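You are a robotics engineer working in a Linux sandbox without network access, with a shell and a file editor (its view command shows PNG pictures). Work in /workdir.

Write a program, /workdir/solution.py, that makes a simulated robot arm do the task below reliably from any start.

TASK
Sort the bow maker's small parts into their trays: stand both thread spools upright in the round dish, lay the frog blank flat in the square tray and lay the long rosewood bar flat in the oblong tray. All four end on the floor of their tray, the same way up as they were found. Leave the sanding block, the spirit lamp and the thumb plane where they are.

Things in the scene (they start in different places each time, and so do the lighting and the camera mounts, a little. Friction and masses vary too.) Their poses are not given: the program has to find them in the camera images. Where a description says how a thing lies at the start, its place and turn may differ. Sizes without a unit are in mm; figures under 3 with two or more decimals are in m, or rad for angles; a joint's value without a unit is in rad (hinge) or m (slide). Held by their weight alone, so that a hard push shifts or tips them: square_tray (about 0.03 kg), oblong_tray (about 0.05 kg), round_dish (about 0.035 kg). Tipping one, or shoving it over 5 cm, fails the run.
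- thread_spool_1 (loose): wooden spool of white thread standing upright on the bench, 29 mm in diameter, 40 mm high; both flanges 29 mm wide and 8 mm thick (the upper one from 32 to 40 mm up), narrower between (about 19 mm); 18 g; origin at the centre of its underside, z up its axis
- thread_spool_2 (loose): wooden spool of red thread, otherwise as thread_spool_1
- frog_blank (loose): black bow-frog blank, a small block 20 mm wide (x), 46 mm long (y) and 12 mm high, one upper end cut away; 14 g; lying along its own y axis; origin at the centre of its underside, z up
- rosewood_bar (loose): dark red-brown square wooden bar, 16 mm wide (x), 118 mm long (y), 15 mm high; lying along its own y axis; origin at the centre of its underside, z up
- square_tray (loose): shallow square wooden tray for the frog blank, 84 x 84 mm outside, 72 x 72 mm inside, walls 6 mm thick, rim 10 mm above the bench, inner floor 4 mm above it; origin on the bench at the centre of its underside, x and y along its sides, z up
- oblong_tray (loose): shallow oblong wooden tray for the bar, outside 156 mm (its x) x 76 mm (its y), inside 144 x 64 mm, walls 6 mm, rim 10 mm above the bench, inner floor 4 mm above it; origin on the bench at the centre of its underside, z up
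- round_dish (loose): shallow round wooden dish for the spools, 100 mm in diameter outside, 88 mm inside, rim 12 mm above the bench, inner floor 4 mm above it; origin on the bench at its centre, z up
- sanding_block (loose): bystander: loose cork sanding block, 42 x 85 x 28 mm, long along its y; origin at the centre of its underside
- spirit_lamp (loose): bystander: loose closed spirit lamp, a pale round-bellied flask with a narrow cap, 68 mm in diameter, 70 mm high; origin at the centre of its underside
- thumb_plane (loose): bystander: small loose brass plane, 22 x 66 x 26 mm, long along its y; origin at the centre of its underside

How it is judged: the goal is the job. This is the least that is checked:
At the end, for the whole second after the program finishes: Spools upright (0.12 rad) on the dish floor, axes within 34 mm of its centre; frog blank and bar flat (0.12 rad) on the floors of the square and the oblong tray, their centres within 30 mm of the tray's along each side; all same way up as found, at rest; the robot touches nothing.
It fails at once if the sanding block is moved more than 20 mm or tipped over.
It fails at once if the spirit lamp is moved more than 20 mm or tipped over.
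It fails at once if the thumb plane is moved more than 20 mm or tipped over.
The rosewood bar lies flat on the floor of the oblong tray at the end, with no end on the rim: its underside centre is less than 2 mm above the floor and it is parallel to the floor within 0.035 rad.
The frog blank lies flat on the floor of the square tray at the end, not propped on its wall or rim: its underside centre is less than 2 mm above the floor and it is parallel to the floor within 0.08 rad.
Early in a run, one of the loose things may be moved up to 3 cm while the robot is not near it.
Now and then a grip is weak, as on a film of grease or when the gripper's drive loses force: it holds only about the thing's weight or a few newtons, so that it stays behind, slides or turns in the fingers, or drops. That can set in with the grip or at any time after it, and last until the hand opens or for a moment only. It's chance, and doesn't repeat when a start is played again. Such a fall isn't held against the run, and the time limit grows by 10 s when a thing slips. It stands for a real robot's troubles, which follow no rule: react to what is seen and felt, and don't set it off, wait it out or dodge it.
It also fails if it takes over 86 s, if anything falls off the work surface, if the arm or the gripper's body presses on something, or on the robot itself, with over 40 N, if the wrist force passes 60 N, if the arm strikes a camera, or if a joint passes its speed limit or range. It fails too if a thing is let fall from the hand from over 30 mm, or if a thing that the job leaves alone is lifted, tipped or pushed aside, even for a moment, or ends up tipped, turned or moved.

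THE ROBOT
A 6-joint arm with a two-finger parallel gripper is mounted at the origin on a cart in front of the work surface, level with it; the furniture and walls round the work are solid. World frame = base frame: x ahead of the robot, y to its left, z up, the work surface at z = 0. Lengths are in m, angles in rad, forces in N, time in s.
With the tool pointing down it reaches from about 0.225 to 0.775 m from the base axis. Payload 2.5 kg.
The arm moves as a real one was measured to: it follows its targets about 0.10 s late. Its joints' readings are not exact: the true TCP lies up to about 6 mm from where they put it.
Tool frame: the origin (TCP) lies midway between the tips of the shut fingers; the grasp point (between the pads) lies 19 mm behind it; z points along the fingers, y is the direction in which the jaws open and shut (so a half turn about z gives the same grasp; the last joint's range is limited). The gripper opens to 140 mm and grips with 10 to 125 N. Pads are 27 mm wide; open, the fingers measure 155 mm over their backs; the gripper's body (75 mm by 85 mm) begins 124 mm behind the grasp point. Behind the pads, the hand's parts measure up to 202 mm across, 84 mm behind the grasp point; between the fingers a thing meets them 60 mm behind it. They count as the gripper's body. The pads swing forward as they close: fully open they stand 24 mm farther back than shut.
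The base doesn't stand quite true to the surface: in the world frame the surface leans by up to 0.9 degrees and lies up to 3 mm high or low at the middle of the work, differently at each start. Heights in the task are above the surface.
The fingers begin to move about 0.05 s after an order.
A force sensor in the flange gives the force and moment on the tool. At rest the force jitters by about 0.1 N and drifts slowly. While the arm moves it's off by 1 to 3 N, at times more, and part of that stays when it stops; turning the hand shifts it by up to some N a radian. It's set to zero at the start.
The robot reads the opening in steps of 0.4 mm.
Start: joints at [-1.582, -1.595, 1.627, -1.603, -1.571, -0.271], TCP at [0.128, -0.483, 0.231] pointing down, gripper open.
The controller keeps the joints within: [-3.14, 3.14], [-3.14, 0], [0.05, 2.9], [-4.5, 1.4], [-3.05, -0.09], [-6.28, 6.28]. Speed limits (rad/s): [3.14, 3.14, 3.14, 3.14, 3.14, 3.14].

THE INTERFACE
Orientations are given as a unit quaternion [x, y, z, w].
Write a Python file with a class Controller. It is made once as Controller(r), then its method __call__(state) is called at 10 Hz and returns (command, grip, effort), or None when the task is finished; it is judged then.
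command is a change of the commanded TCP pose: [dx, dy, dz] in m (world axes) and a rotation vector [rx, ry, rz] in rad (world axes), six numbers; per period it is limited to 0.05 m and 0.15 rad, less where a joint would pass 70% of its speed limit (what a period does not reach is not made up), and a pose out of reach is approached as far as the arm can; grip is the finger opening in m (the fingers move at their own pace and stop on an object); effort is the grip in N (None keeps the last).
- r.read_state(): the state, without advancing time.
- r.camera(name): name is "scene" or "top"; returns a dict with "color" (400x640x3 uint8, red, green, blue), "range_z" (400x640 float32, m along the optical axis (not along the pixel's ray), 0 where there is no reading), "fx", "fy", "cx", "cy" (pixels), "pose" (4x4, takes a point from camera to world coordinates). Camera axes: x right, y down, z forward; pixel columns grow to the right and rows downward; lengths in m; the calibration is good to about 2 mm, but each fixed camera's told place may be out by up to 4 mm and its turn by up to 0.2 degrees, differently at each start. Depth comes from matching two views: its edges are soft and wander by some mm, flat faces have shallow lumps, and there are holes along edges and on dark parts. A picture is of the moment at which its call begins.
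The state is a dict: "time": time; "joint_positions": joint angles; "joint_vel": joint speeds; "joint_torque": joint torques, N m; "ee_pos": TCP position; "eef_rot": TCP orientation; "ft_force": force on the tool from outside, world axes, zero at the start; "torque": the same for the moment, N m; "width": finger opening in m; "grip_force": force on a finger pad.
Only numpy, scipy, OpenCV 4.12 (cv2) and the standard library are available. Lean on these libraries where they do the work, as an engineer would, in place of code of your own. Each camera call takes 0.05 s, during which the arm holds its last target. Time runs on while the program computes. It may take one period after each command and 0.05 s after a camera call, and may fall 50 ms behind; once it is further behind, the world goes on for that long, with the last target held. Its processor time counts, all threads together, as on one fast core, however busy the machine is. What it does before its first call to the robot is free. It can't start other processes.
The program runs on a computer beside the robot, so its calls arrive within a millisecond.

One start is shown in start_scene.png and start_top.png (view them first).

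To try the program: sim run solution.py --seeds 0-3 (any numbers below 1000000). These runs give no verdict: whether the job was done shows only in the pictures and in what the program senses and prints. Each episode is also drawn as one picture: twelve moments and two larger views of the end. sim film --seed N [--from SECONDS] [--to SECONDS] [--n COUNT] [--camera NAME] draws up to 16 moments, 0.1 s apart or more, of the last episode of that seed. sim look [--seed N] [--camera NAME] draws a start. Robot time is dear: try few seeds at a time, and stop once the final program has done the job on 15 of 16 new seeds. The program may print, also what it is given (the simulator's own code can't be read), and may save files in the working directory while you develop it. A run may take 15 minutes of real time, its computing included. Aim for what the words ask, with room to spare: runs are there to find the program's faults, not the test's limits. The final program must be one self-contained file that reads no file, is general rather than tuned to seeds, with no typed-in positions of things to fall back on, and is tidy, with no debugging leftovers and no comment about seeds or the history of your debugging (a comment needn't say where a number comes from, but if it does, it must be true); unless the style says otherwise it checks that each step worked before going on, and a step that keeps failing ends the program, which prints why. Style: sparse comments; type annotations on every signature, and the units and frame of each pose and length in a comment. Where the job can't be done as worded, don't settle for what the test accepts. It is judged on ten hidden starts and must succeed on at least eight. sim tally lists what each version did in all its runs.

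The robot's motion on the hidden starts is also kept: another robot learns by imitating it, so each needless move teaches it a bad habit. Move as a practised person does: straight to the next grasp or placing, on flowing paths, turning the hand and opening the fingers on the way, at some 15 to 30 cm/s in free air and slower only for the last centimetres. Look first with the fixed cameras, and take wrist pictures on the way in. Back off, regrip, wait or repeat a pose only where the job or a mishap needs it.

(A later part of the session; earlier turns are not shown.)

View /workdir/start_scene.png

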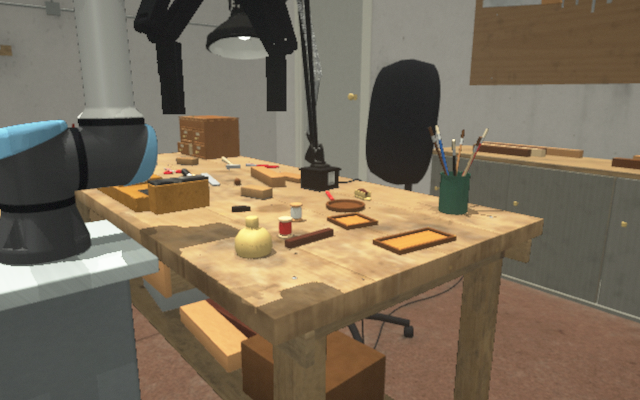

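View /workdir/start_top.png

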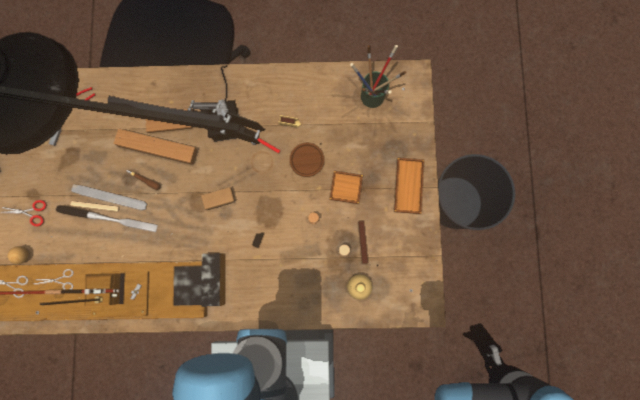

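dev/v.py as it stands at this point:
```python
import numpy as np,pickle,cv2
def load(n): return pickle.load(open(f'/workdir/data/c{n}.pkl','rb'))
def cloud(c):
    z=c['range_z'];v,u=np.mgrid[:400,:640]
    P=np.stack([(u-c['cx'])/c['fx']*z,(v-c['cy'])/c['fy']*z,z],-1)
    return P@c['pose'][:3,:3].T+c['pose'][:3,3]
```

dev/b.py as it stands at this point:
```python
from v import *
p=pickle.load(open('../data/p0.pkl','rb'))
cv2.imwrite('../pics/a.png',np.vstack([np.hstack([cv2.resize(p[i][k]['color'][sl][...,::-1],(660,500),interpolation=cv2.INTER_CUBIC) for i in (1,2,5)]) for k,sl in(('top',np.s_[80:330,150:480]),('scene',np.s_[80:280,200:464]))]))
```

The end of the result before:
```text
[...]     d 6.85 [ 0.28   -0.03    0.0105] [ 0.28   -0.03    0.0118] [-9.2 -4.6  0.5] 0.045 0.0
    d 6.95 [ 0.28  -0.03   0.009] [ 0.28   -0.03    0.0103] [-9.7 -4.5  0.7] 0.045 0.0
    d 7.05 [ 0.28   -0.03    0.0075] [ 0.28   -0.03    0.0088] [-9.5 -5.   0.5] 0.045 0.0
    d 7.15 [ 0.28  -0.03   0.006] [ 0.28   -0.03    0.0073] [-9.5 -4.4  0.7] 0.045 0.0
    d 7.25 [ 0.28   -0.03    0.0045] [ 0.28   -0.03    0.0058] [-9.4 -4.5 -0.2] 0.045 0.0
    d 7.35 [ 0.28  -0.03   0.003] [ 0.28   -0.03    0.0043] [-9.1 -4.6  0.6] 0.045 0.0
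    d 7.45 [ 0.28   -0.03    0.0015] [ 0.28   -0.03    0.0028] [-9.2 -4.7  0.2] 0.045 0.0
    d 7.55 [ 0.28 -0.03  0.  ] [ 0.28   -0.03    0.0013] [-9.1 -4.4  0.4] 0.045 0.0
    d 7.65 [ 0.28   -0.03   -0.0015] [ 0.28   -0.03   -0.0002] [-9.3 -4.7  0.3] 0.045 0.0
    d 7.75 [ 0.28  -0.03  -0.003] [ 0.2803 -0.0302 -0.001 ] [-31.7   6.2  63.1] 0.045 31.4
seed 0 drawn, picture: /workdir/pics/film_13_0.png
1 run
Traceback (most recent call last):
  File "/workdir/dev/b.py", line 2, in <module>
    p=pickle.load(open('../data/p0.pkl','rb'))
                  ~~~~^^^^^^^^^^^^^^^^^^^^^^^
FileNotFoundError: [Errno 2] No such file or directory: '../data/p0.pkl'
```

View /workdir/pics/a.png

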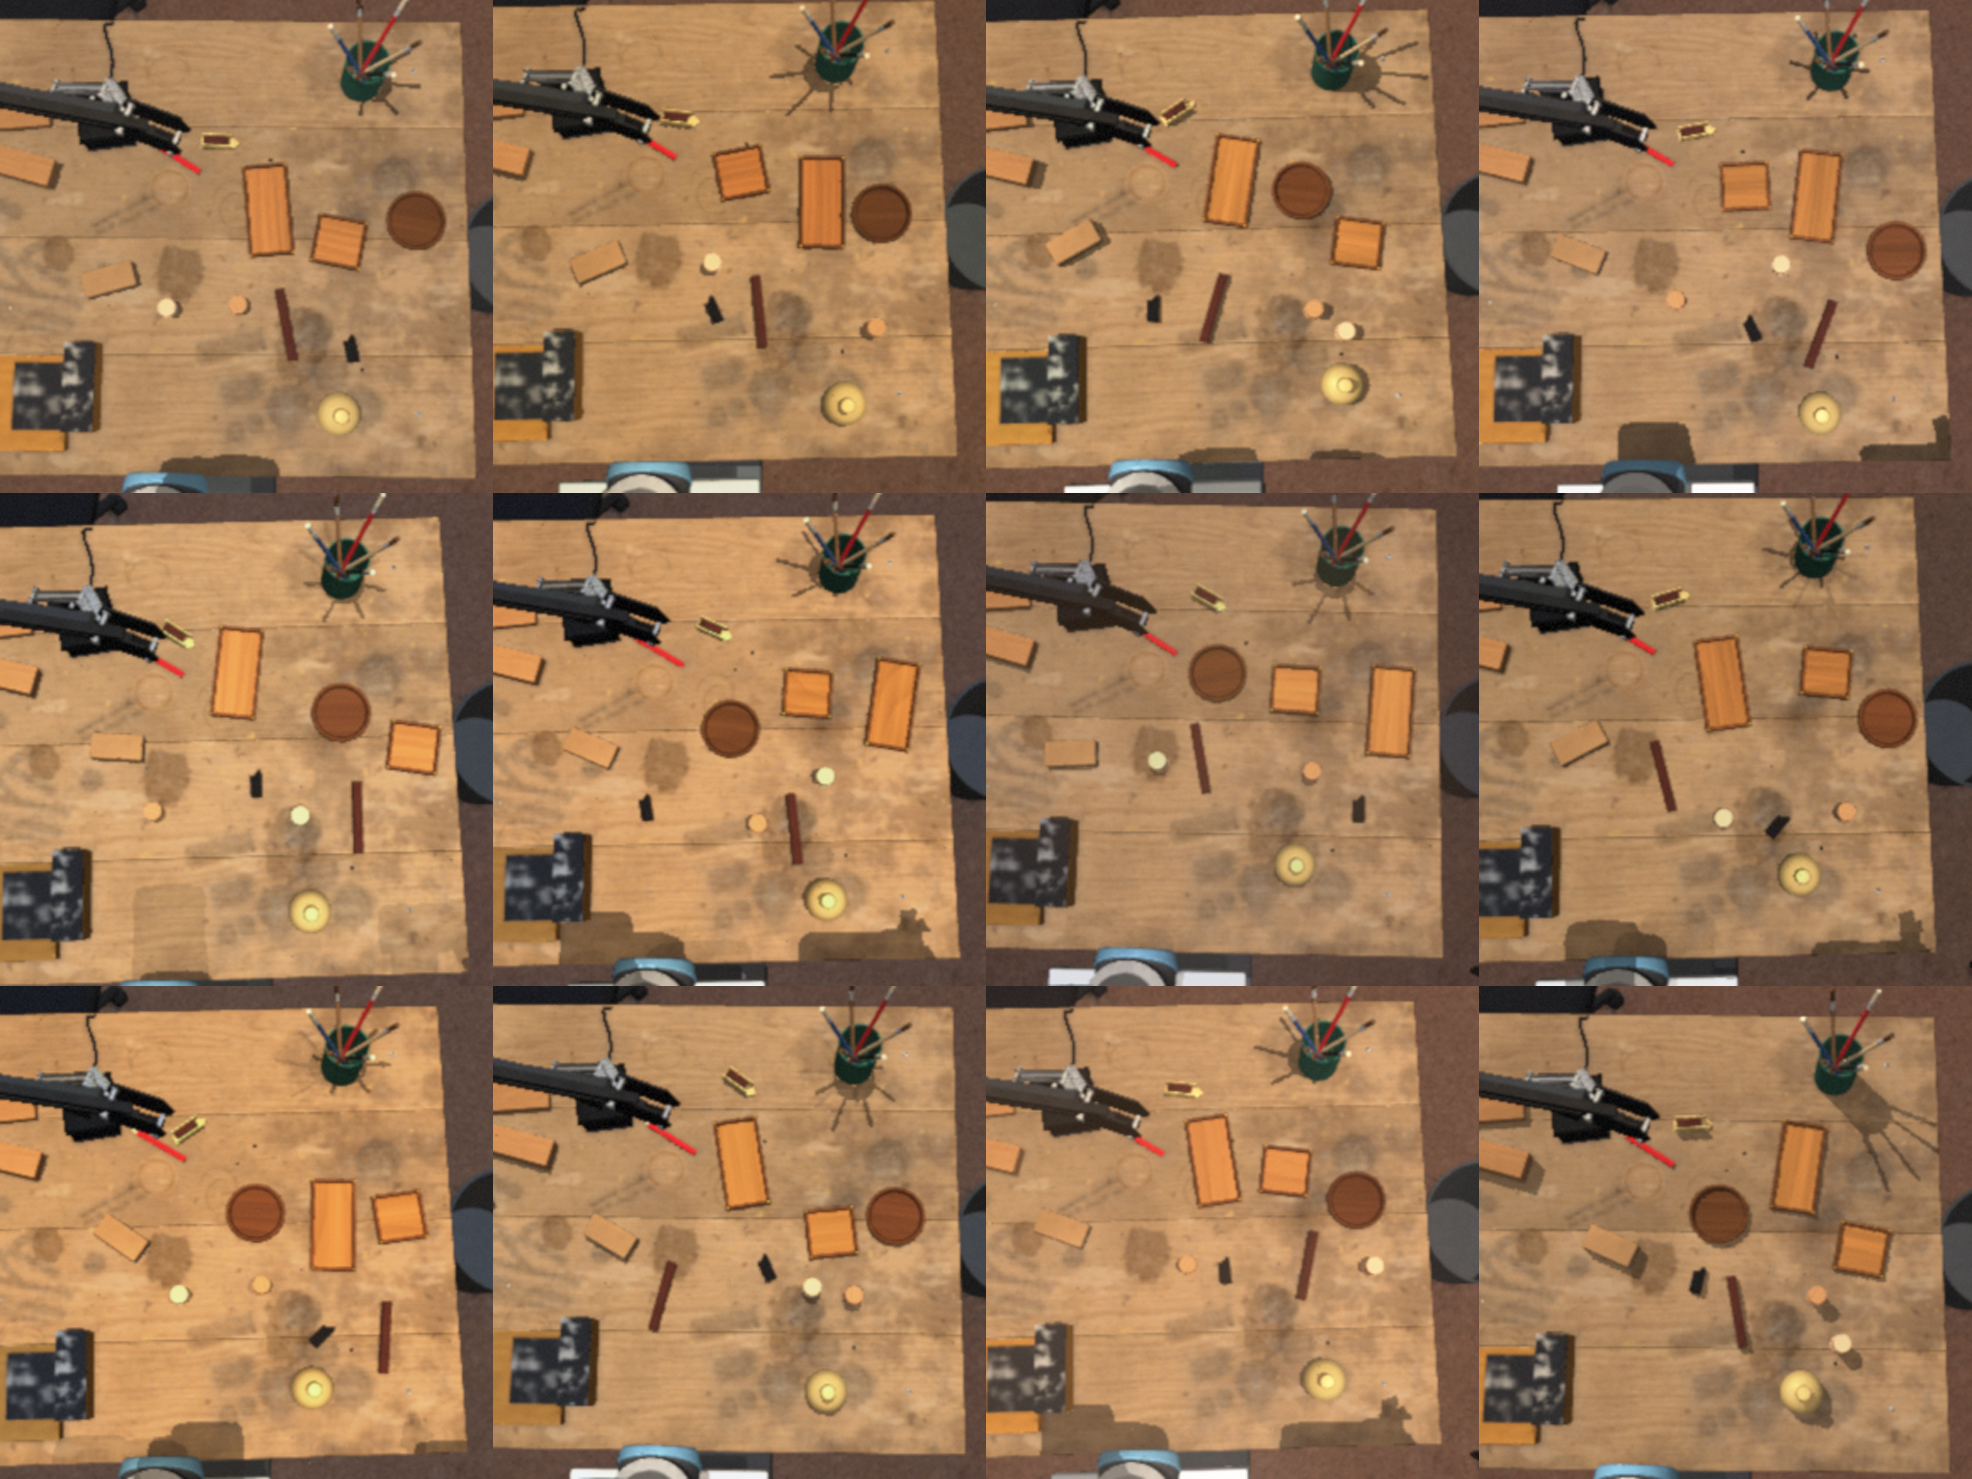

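```bash
cd /workdir; cat > dev/probe.py <<'E'
import numpy as np, pickle, os, cv2
from scipy.spatial.transform import Rotation as R
np.set_printoptions(precision=4,suppress=True,linewidth=200)
def cloud(c):
    z=c['range_z'];v,u=np.mgrid[:400,:640]
    P=np.stack([(u-c['cx'])/c['fx']*z,(v-c['cy'])/c['fy']*z,z],-1)
    return P@c['pose'][:3,:3].T+c['pose'][:3,3]
class Controller:
    def __init__(s,r):
        s.r=r; s.g=s.run(); s.pics=[]
    def __call__(s,st):
        s.st=st
        return next(s.g,None)
    def go(s,p,n,w,yaw=0):
        p0=s.p.copy();f0=0
        for i in range(1,n+1):
            u=i/n;f=u*u*(3-2*u);q=p0+(np.array(p)-p0)*f
            d=q-s.p;s.p=q
            yield np.r_[d,0,0,yaw*(f-f0)],w,20
            f0=f
    def pic(s,t):
        s.pics.append({'tag':t,'st':s.r.read_state(),'scene':s.r.camera('scene'),'top':s.r.camera('top')})
    def run(s):
        s.p=s.st['ee_pos'].copy();s.pic('start')
        c=s.pics[0]['top'];P=cloud(c);z=cv2.medianBlur(P[...,2].astype('f4'),5)
        z-=np.median(z[170:290,270:420])
        O=P[((z>.008)|(c['color'][...,0]<90))&(c['range_z']>0)&(P[...,2]>-.05)][:,:2]
        m=R.from_quat(s.st['eef_rot']).as_matrix()
        yaw=-np.arctan2(m[1,0],m[0,0])
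        for (cx,cy),w,dy in(((.38,-.28),.05,0),((.38,-.02),.028,.5)):
            G=np.array([(cx+a,cy+b) for a in np.arange(-.08,.09,.01) for b in np.arange(-.08,.09,.01)])
            d=np.array([np.hypot(*(O-g).T).min() for g in G]);g=G[d.argmax()]
            yield from s.go([*g,.1],16,w,yaw+dy);yaw=0
            yield from s.go([*g,.04],6,w);s.pic('moving');yield from s.go(s.p,2,w);s.pic('40')
            yield from s.go([*g,.02],4,w);yield from s.go(s.p,2,w);s.pic('20')
            yield from s.go([*g,.008],4,w);yield from s.go(s.p,2,w)
            f0=s.st['ft_force'][2]
            while s.st['ft_force'][2]-f0<3 and s.p[2]>-.02:
                s.p[2]-=.00018;yield np.r_[0,0,-.00018,0,0,0],w,20
            print('touch',d.max().round(3),s.st['ee_pos'],s.st['ft_force'][2]-f0);s.pic('touch')
            yield from s.go([*g,.1],8,w)
        n=len([f for f in os.listdir('/workdir/data') if f[0]=='p'])
        pickle.dump(s.pics,open(f'/workdir/data/p{n}.pkl','wb'))
E
sim run dev/probe.py --seeds 0-5; cat > dev/b.py <<'E'
from v import *
p=pickle.load(open('../data/p0.pkl','rb'))
rows=[np.hstack([cv2.resize(p[i][k]['color'][sl][...,::-1],(660,500),interpolation=cv2.INTER_CUBIC) for i in (2,4,7)]) for k,sl in(('top',np.s_[80:330,150:480]),('scene',np.s_[140:260,230:390]))]
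def dp(c):
    h=cv2.applyColorMap(np.clip((c['range_z']-.75)/.4*255,0,255).astype('u1'),cv2.COLORMAP_TURBO);h[c['range_z']==0]=255;return h
rows.append(np.hstack([cv2.resize(dp(p[i]['scene'])[140:260,230:390],(660,500),interpolation=cv2.INTER_NEAREST) for i in (2,4,7)]))
cv2.imwrite('../pics/a.png',np.vstack(rows))
E
cd dev; python3 b.py
```

View /workdir/pics/a.png

```text
seed 0: ran (22.78 s, 0.28 s of it while the program computed)
  peaks (forces smoothed over 0.04 s; joint_speed as a share of its limit): {'wrist_N': 10.71, 'joint_speed': 0.21}
  printed:
    touch 0.093 [ 0.46   -0.36   -0.0043] 4.000417996491934
    touch 0.12 [ 0.33   -0.05    0.0001] 6.755185151946611
seed 1: ran (23.29 s, 0.29 s of it while the program computed)
  peaks (forces smoothed over 0.04 s; joint_speed as a share of its limit): {'wrist_N': 12.01, 'joint_speed': 0.24}
  printed:
    touch 0.086 [ 0.43   -0.26   -0.0039] 5.45701110537082
    touch 0.114 [ 0.3301  0.01   -0.0011] 8.48158633584008
seed 2: ran (25.91 s, 0.51 s of it while the program computed)
  peaks (forces smoothed over 0.04 s; joint_speed as a share of its limit): {'wrist_N': 12.0, 'joint_speed': 0.23}
  printed:
    touch 0.074 [ 0.35   -0.2001 -0.0064] 8.080564070999
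    touch 0.1 [ 0.31  -0.    -0.003] 3.8849969833956193
seed 3: ran (30.97 s, 0.28 s of it while the program computed)
  peaks (forces smoothed over 0.04 s; joint_speed as a share of its limit): {'wrist_N': 9.59, 'joint_speed': 0.23}
  printed:
    touch 0.087 [ 0.35  -0.36  -0.011] 5.1558894640924535
    touch 0.099 [ 0.34  -0.    -0.008] 5.466563503652849
seed 4: ran (19.51 s, 0.31 s of it while the program computed)
  peaks (forces smoothed over 0.04 s; joint_speed as a share of its limit): {'wrist_N': 8.91, 'joint_speed': 0.26}
  printed:
    touch 0.081 [ 0.3    -0.3601  0.0005] 4.117552582811685
    touch 0.131 [ 0.33   -0.07    0.0012] 4.984241967603868
seed 5: ran (27.0 s, 0.4 s of it while the program computed)
  peaks (forces smoothed over 0.04 s; joint_speed as a share of its limit): {'wrist_N': 11.82, 'joint_speed': 0.21}
  printed:
    touch 0.111 [ 0.39   -0.36   -0.0086] 5.725874691323929
    touch 0.115 [ 0.32   -0.05   -0.0029] 7.388355880301087
seed 0 drawn, picture: /workdir/pics/film_19_0.png
seed 1 drawn, picture: /workdir/pics/film_19_1.png
seed 2 drawn, picture: /workdir/pics/film_19_2.png
seed 3 drawn, picture: /workdir/pics/film_19_3.png
seed 4 drawn, picture: /workdir/pics/film_19_4.png
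seed 5 drawn, picture: /workdir/pics/film_19_5.png
6 run
```

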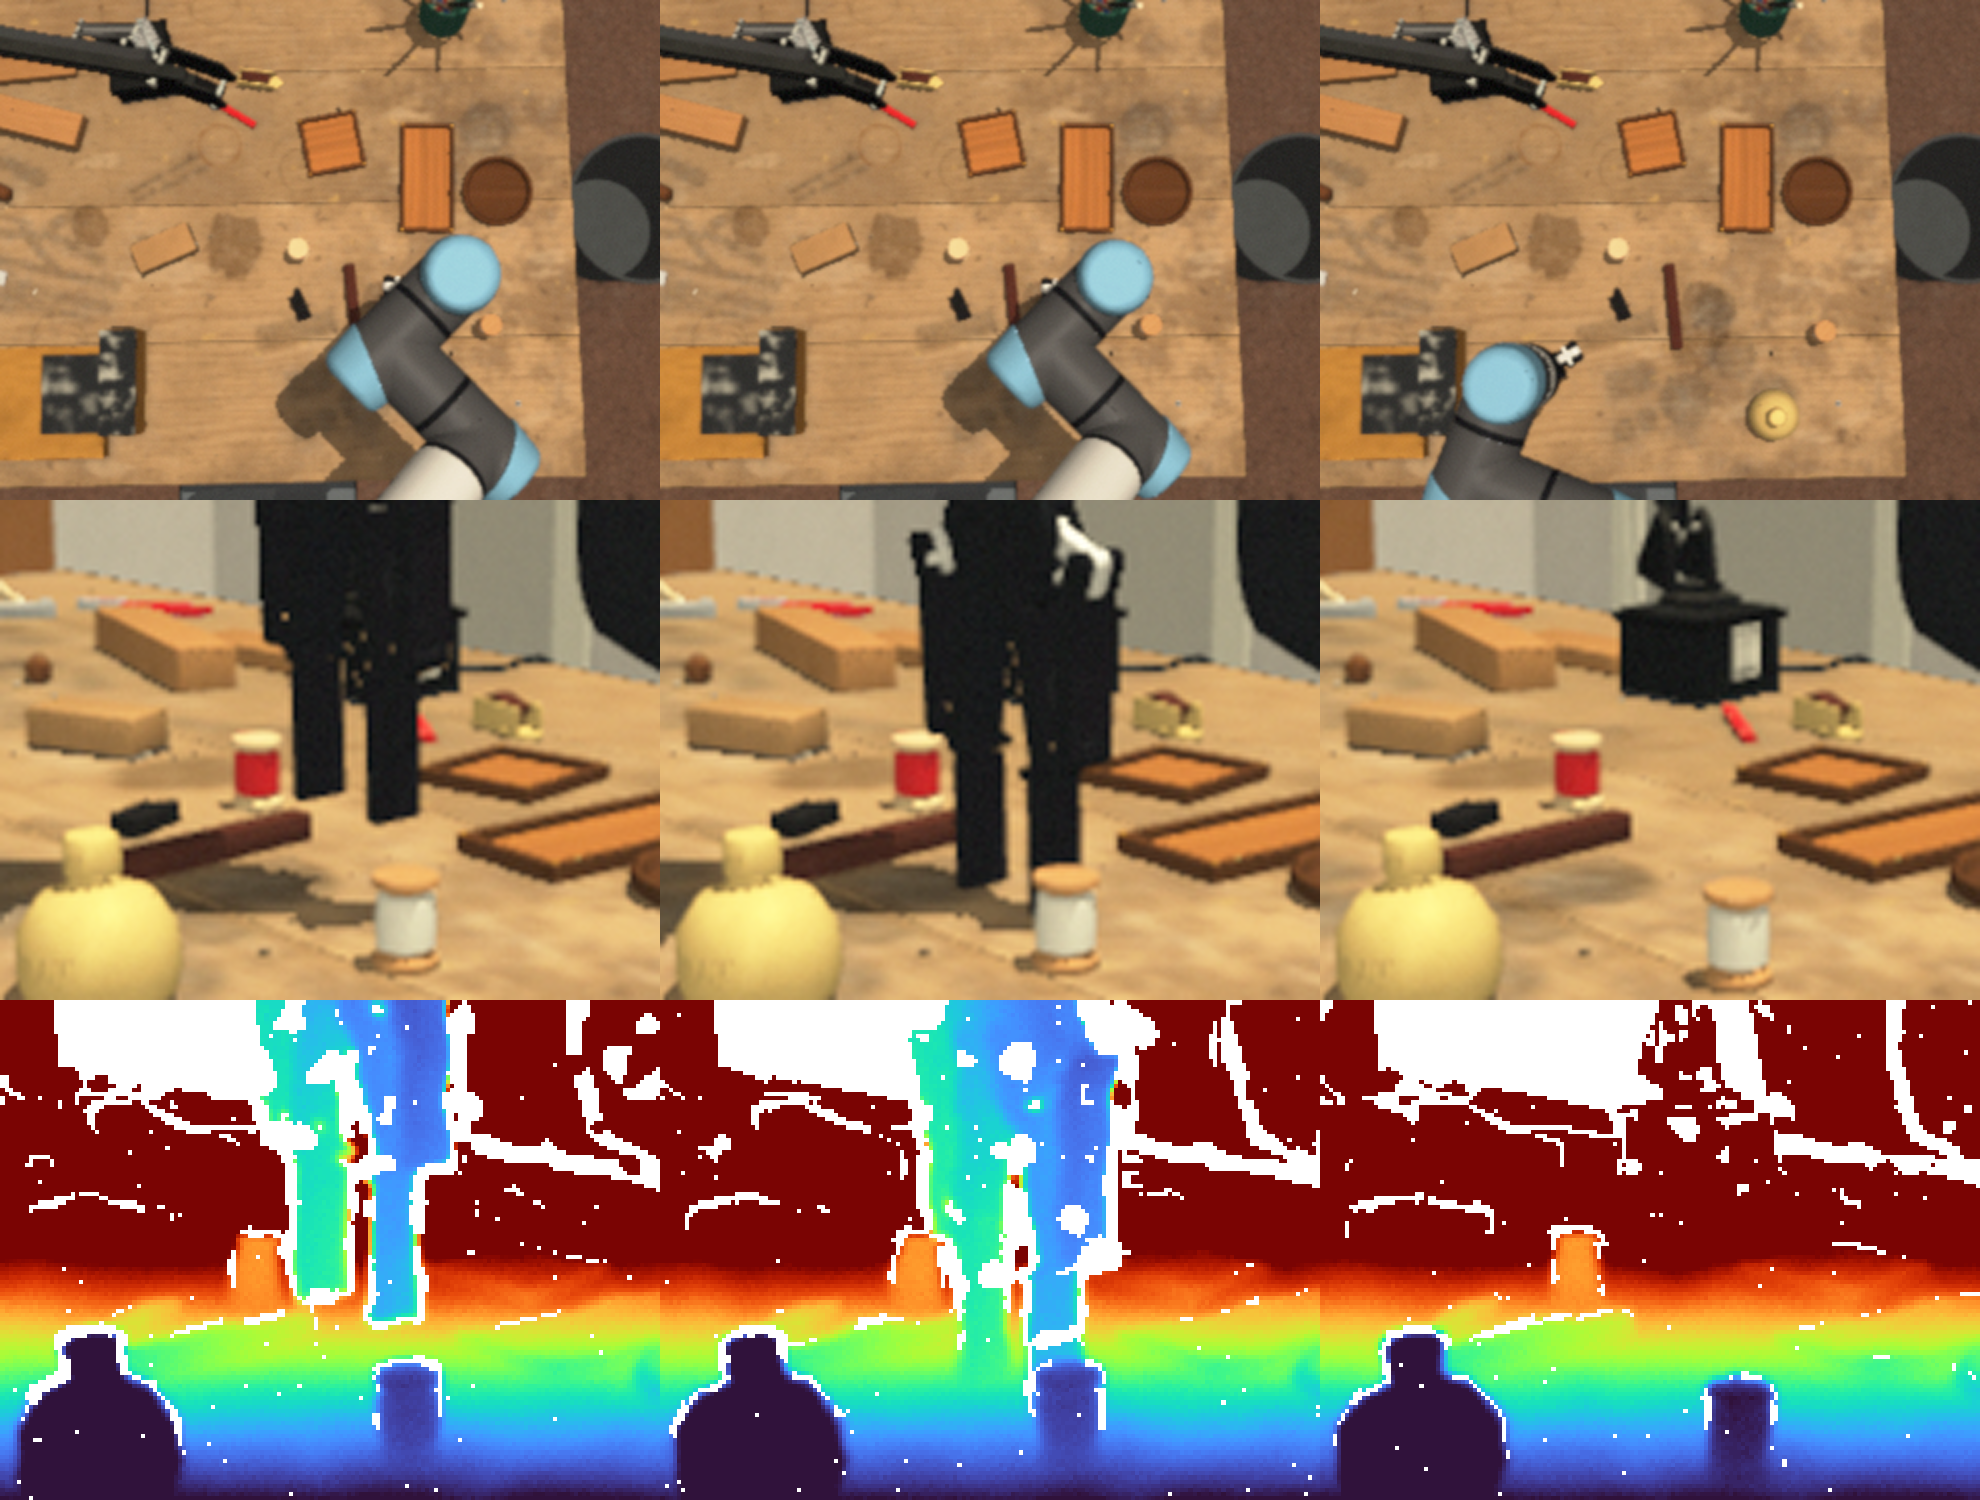

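```bash
cd /workdir/dev; cat > f.py <<'E'
from v import *
from scipy.spatial.transform import Rotation as R
from scipy import optimize, ndimage
np.set_printoptions(precision=1,suppress=True,linewidth=200)
def proj(c,P):
    Q=(P-c['pose'][:3,3])@c['pose'][:3,:3]
    return np.stack([Q[...,0]/Q[...,2]*c['fx']+c['cx'],Q[...,1]/Q[...,2]*c['fy']+c['cy'],Q[...,2]],-1)
def plane(c):
    P=cloud(c)[c['range_z']>0];P=P[(P[:,0]>.2)&(P[:,0]<.68)&(P[:,1]>-.42)&(P[:,1]<.1)&(abs(P[:,2])<.025)]
    A=np.c_[P[:,:2],np.ones(len(P))];k=np.ones(len(P),bool)
    for t in(.008,.005,.004,.003,.003,.003):
        w=np.linalg.lstsq(A[k],P[k,2],rcond=None)[0];k=abs(A@w-P[:,2])<t
    return w
def back(w): return .1*(np.cos(np.arcsin(-.049))-np.sqrt(1-(w/.2-.049)**2))
def fit(c,st,show=None):
    M=R.from_quat(st['eef_rot']).as_matrix();w=st['width'];S=8
    t=proj(c,st['ee_pos']);u0,v0=int(t[0])-36,int(t[1])-32
    m=np.zeros((48*S,72*S),'u1')
    for s in(-1,1):
        V=np.array([[x,s*y,z] for x in(-.0135,.0135) for y in(w/2,w/2+.0075) for z in(-back(w),-.07)])@M.T+st['ee_pos']
        q=(proj(c,V)[:,:2]-[u0,v0]+.5)*S-.5
        cv2.fillConvexPoly(m,cv2.convexHull((q*16).round().astype('i4')),255,cv2.LINE_8,4)
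    m=cv2.resize(m,(72,48),interpolation=cv2.INTER_AREA).astype('f4')/255
    return m,u0,v0,t
if __name__=='__main__':
  tiles=[]
  for n in range(6):
    p=pickle.load(open(f'../data/p{n}.pkl','rb'));ws=plane(p[0]['scene']);wt=plane(p[0]['top'])
    print(n,ws*1e3,wt*1e3)
    for g in(1,5):
        tz=p[g+3]['st']['ee_pos']+[0,0,back(p[g+3]['st']['width'])];xy=np.r_[tz[:2],1]
        out=[]
        for k in range(g,g+4):
            c=p[k]['scene'];st=p[k]['st'];m,u0,v0,t=fit(c,st)
            I=c['color'].max(2).astype('f4');mb=cv2.GaussianBlur(m,(0,0),.6)
            band=(cv2.dilate((m>.5).astype('u1'),np.ones((5,5)))>0);band[:14]=0
            v,u=np.nonzero(band)
            def res(d):
                J=ndimage.map_coordinates(I,[v+v0+d[1],u+u0+d[0]],order=1)
                return np.clip((150-J)/125,0,1)-mb[v,u]
            G=[(a,b) for a in range(-6,7) for b in range(-6,7)];d=min(G,key=lambda d:(res(d)**2).sum())
            d=optimize.least_squares(res,np.array(d)+.01,loss='soft_l1',f_scale=.2,diff_step=None).x
            off=c['pose'][:3,:3]@np.r_[d*t[2]/c['fx'],0]
            core=cv2.erode((m>.9).astype('u1'),np.ones((3,3)))>0;core[:10]=0;core[27:]=0
            vv,uu=np.nonzero(core);Q=cloud(c)[vv+v0+int(round(d[1])),uu+u0+int(round(d[0]))];ok=c['range_z'][vv+v0+int(round(d[1])),uu+u0+int(round(d[0]))]>0
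            M=R.from_quat(st['eef_rot']).as_matrix();L=(Q[ok]-st['ee_pos']-off)@M
            ray=(st['ee_pos']-c['pose'][:3,3]);ray/=np.linalg.norm(ray);ry=ray@M[:,1]
            w=st['width'];yl=L[:,1]*np.sign(ry);e=np.where(yl>-.004,yl-w/2,yl+w/2+.0075)/abs(ry)
            dr=np.median(e)
            o2=off+ray*dr
            out.append(f"{off*1e3} dr{dr*1e3:5.1f} e{(ws@(xy+np.r_[off[:2],0])-off[2]-tz[2])*1e3:5.1f} {(ws@xy-o2[2]-tz[2])*1e3:5.1f}")
            if k==g+2:
                im=cv2.resize(c['color'][v0:v0+48,u0:u0+72,::-1],None,fx=6,fy=6,interpolation=cv2.INTER_CUBIC)
                mm=cv2.warpAffine(cv2.resize(m,None,fx=6,fy=6),np.array([[1,0,d[0]*6],[0,1,d[1]*6]]),(432,288))
                cv2.drawContours(im,cv2.findContours((mm>.5).astype('u1'),0,1)[0],-1,(0,255,0));tiles.append(im)
        print(f'  touch {tz[2]*1e3:5.1f} s{(ws@xy-tz[2])*1e3:5.1f} t{(wt@xy-tz[2])*1e3:5.1f}',' | '.join(out))
  cv2.imwrite('../pics/a.png',np.vstack([np.hstack(tiles[i:i+4]) for i in(0,4,8)]))
E
python3 f.py
```

View /workdir/pics/a.png

```text
0 [-7.6  2.4  7.9] [-10.2  -0.3   7.5]
  touch  -2.0 s  6.0 t  5.2 [ 4.9 -2.6  4.7] dr -6.4 e  1.3  -0.3 | [ 5.  -2.6  4.7] dr -6.3 e  1.3  -0.3 | [ 3.7 -1.9  3.7] dr -7.4 e  2.3   0.3 | [ 7.   1.8 24.9] dr-14.0 e-18.9 -23.2
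  touch  -0.8 s  6.2 t  4.9 [ 4.8 -2.3  5.4] dr -9.5 e  0.8  -1.2 | [ 4.8 -2.2  5.5] dr -8.8 e  0.6  -1.2 | [ 4.9 -2.3  5.5] dr -8.3 e  0.6  -1.3 | [ 4.4 -2.4  3.6] dr -6.6 e  2.5   0.9
1 [-1.9 13.1  9.6] [2.9 5.5 2.7]
  touch  -2.4 s  6.4 t  4.4 [ 5.6 -2.5  7.1] dr -2.2 e -0.8  -1.3 | [ 5.5 -2.6  6.4] dr -1.3 e -0.1  -0.4 | [ 5.6 -2.5  6.9] dr -2.4 e -0.6  -1.2 | [ 5.3 -2.8  5.4] dr -2.9 e  1.0   0.1
  touch   0.4 s  7.8 t  2.9 [ 4.9 -1.5  8.6] dr  1.7 e -0.8  -0.4 | [ 4.9 -1.5  8.6] dr  2.4 e -0.8  -0.2 | [ 4.9 -1.6  8.6] dr  1.7 e -0.8  -0.4 | [ 4.9 -1.6  8.6] dr  0.6 e -0.8  -0.6
2 [ 19.9   2.8 -13. ] [ 14.8   0.9 -12.5]
  touch  -9.1 s  2.0 t  1.4 [ 1.6 -0.5  2.9] dr  0.4 e -0.9  -0.8 | [ 1.6 -0.5  2.8] dr  0.7 e -0.8  -0.7 | [ 1.3 -0.2  3.1] dr  0.0 e -1.1  -1.1 | [ 1.2 -0.7  1.2] dr -0.4 e  0.9   0.7
  touch  -7.7 s  1.4 t  0.2 [ 1.5 -0.4  3.1] dr  4.7 e -1.6  -0.7 | [ 1.6 -0.4  3. ] dr  4.1 e -1.6  -0.8 | [ 1.7 -0.5  3.3] dr  3.5 e -1.9  -1.1 | [ 1.9 -1.6 -0.4] dr  5.5 e  1.8   3.2
3 [ 5.4 16.7  0.9] [ 6.4 11.2 -0.1]
  touch  -4.5 s  4.0 t  4.5 [0.  1.  3.5] dr -4.2 e  0.5  -0.5 | [0.1 1.  3.8] dr -2.2 e  0.2  -0.3 | [ 1.3  2.2 11.3] dr -5.8 e -7.3  -8.8 | [ 3.5  5.1 27.9] dr-10.7 e-23.8 -27.0
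  touch  -2.7 s  5.2 t  4.6 [0.9 0.8 5.5] dr -0.1 e -0.2  -0.2 | [1.  0.8 5.5] dr -2.2 e -0.3  -0.7 | [1.1 0.7 5.7] dr -3.7 e -0.4  -1.3 | [0.7 0.5 3.9] dr -3.3 e  1.4   0.5
4 [-9.9 -2.9 10. ] [-8.2 -4.1  2.1]
  touch   2.4 s  5.6 t -1.3 [0.8 1.  4.7] dr -6.6 e  0.9  -1.3 | [0.8 1.  4.7] dr -6.2 e  0.9  -1.2 | [0.8 1.  4.7] dr -6.5 e  0.9  -1.5 | [0.5 0.7 3.2] dr -6.9 e  2.4  -0.3
  touch   1.5 s  5.4 t -1.8 [1.  1.3 6.2] dr -4.1 e -0.8  -1.9 | [1.  1.3 6.2] dr -3.6 e -0.9  -1.7 | [ 2.1  2.6 12.6] dr -6.3 e -7.2  -8.9 | [ 2.1  2.6 12.6] dr -7.3 e -7.3  -9.4
5 [ 1.2 14.4  1.6] [ 0.3 11.8 -1. ]
  touch  -6.7 s  3.6 t  1.5 [ 3.2 -1.5  4.7] dr -2.1 e -1.1  -1.6 | [ 3.2 -1.5  4.7] dr -1.9 e -1.1  -1.6 | [ 3.4 -1.7  4.3] dr -1.6 e -0.7  -1.1 | [ 3.3 -1.8  3.6] dr -1.6 e -0.0  -0.5
  touch  -2.6 s  3.9 t  1.1 [ 2.7 -1.   5.1] dr -0.5 e -1.2  -1.3 | [ 2.7 -1.   5.1] dr  0.8 e -1.2  -1.0 | [ 2.4 -1.1  3.6] dr -2.6 e  0.2  -0.3 | [ 3.6 -2.   3.9] dr -2.4 e -0.1  -0.6
```

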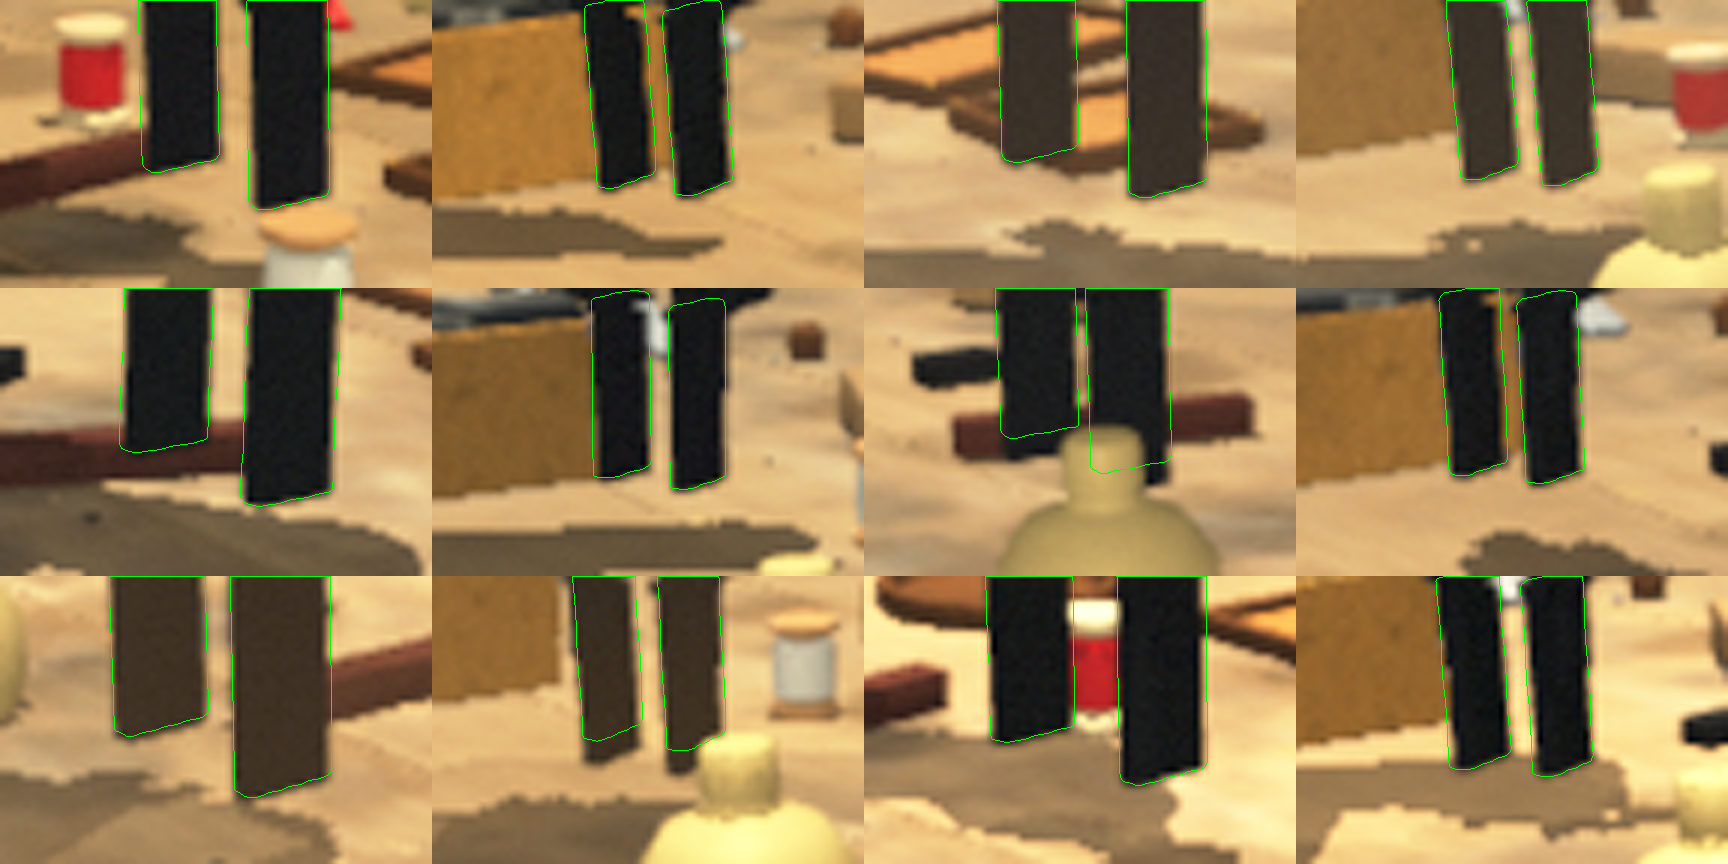

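```bash
cd /workdir/dev; cat > c.py <<'E'
from v import *
t=[]
for n in (0,6,8,11):
    d=load(n);c=d['top'][0]
    t.append(np.vstack([cv2.resize(c['color'][140:280,250:440,::-1],(495,365),interpolation=cv2.INTER_CUBIC),cv2.resize(d['scene'][0]['color'][180:270,230:400,::-1],(495,262),interpolation=cv2.INTER_CUBIC)]))
    L=np.log(c['color'].astype('f4')+8);L-=np.median(L[140:280,250:440].reshape(-1,3),0)
    S=np.log(d['scene'][0]['color'].astype('f4')+8);S-=np.median(S[190:270,250:420].reshape(-1,3),0)
    def cm(a,lo,hi,sz): return cv2.resize(cv2.applyColorMap(np.clip((a-lo)/(hi-lo)*255,0,255).astype('u1'),cv2.COLORMAP_TURBO),sz,interpolation=cv2.INTER_NEAREST)
    t[-1]=np.vstack([t[-1],cm((L[...,0]-L[...,1])[140:280,250:440],-.3,.5,(495,365)),cm(-L[140:280,250:440,0],-.4,2,(495,365)),cm((S[...,0]-S[...,1])[180:270,230:400],-.3,.5,(495,262))])
cv2.imwrite('../pics/a.png',np.hstack(t))
E
python3 c.py
```

View /workdir/pics/a.png

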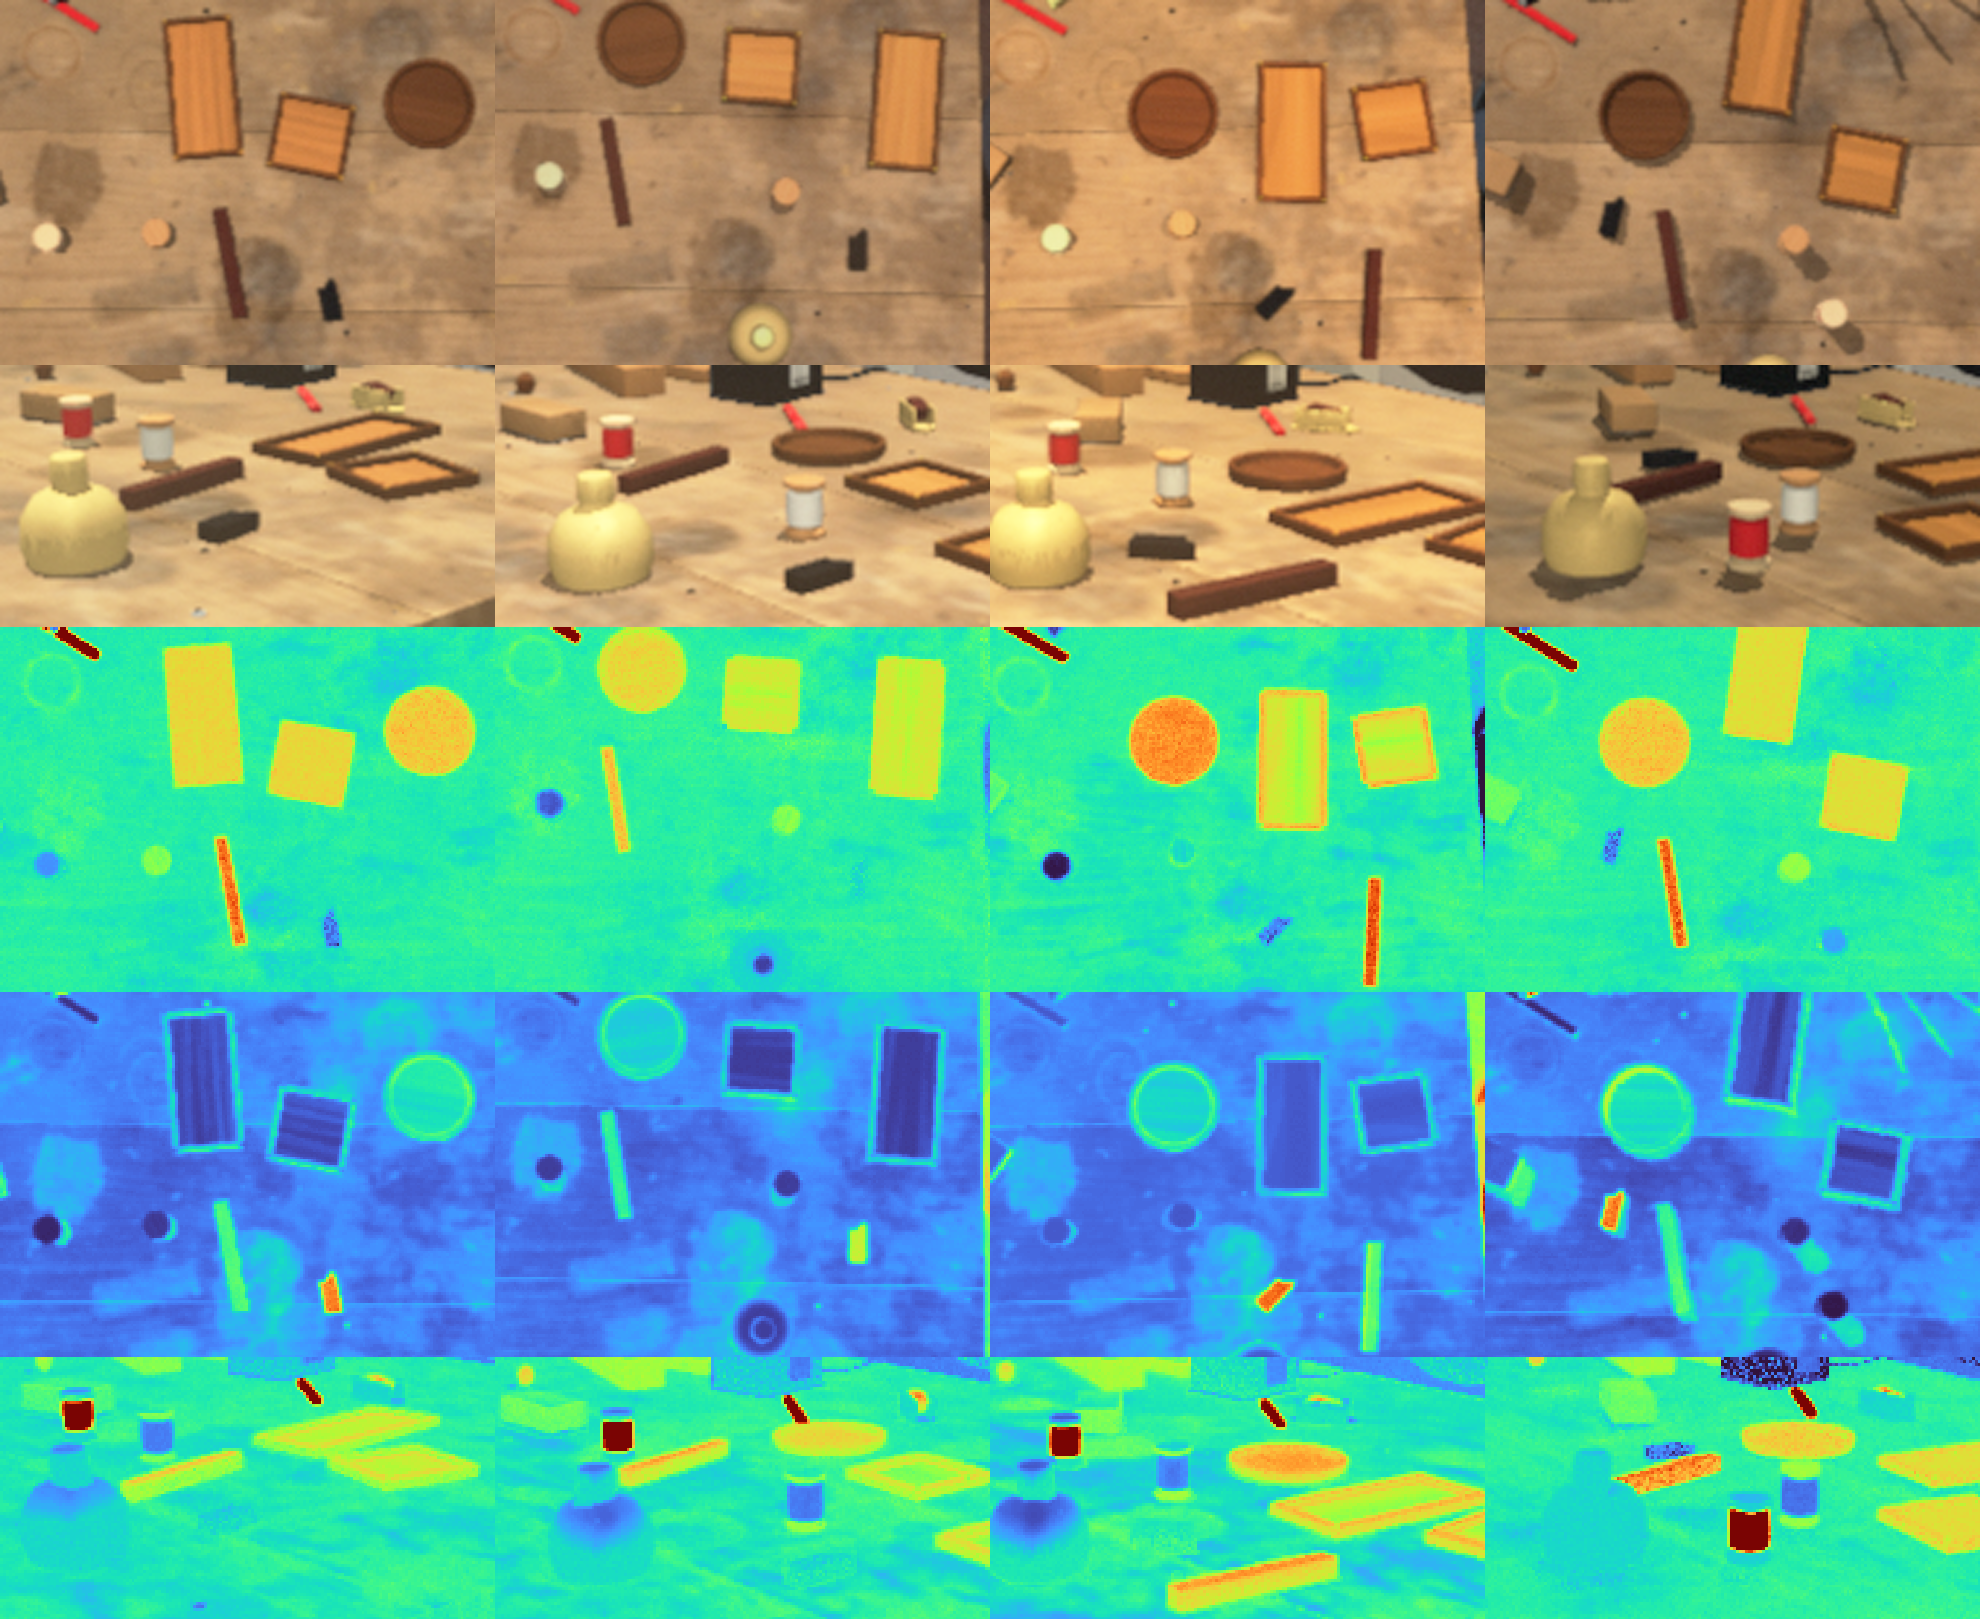

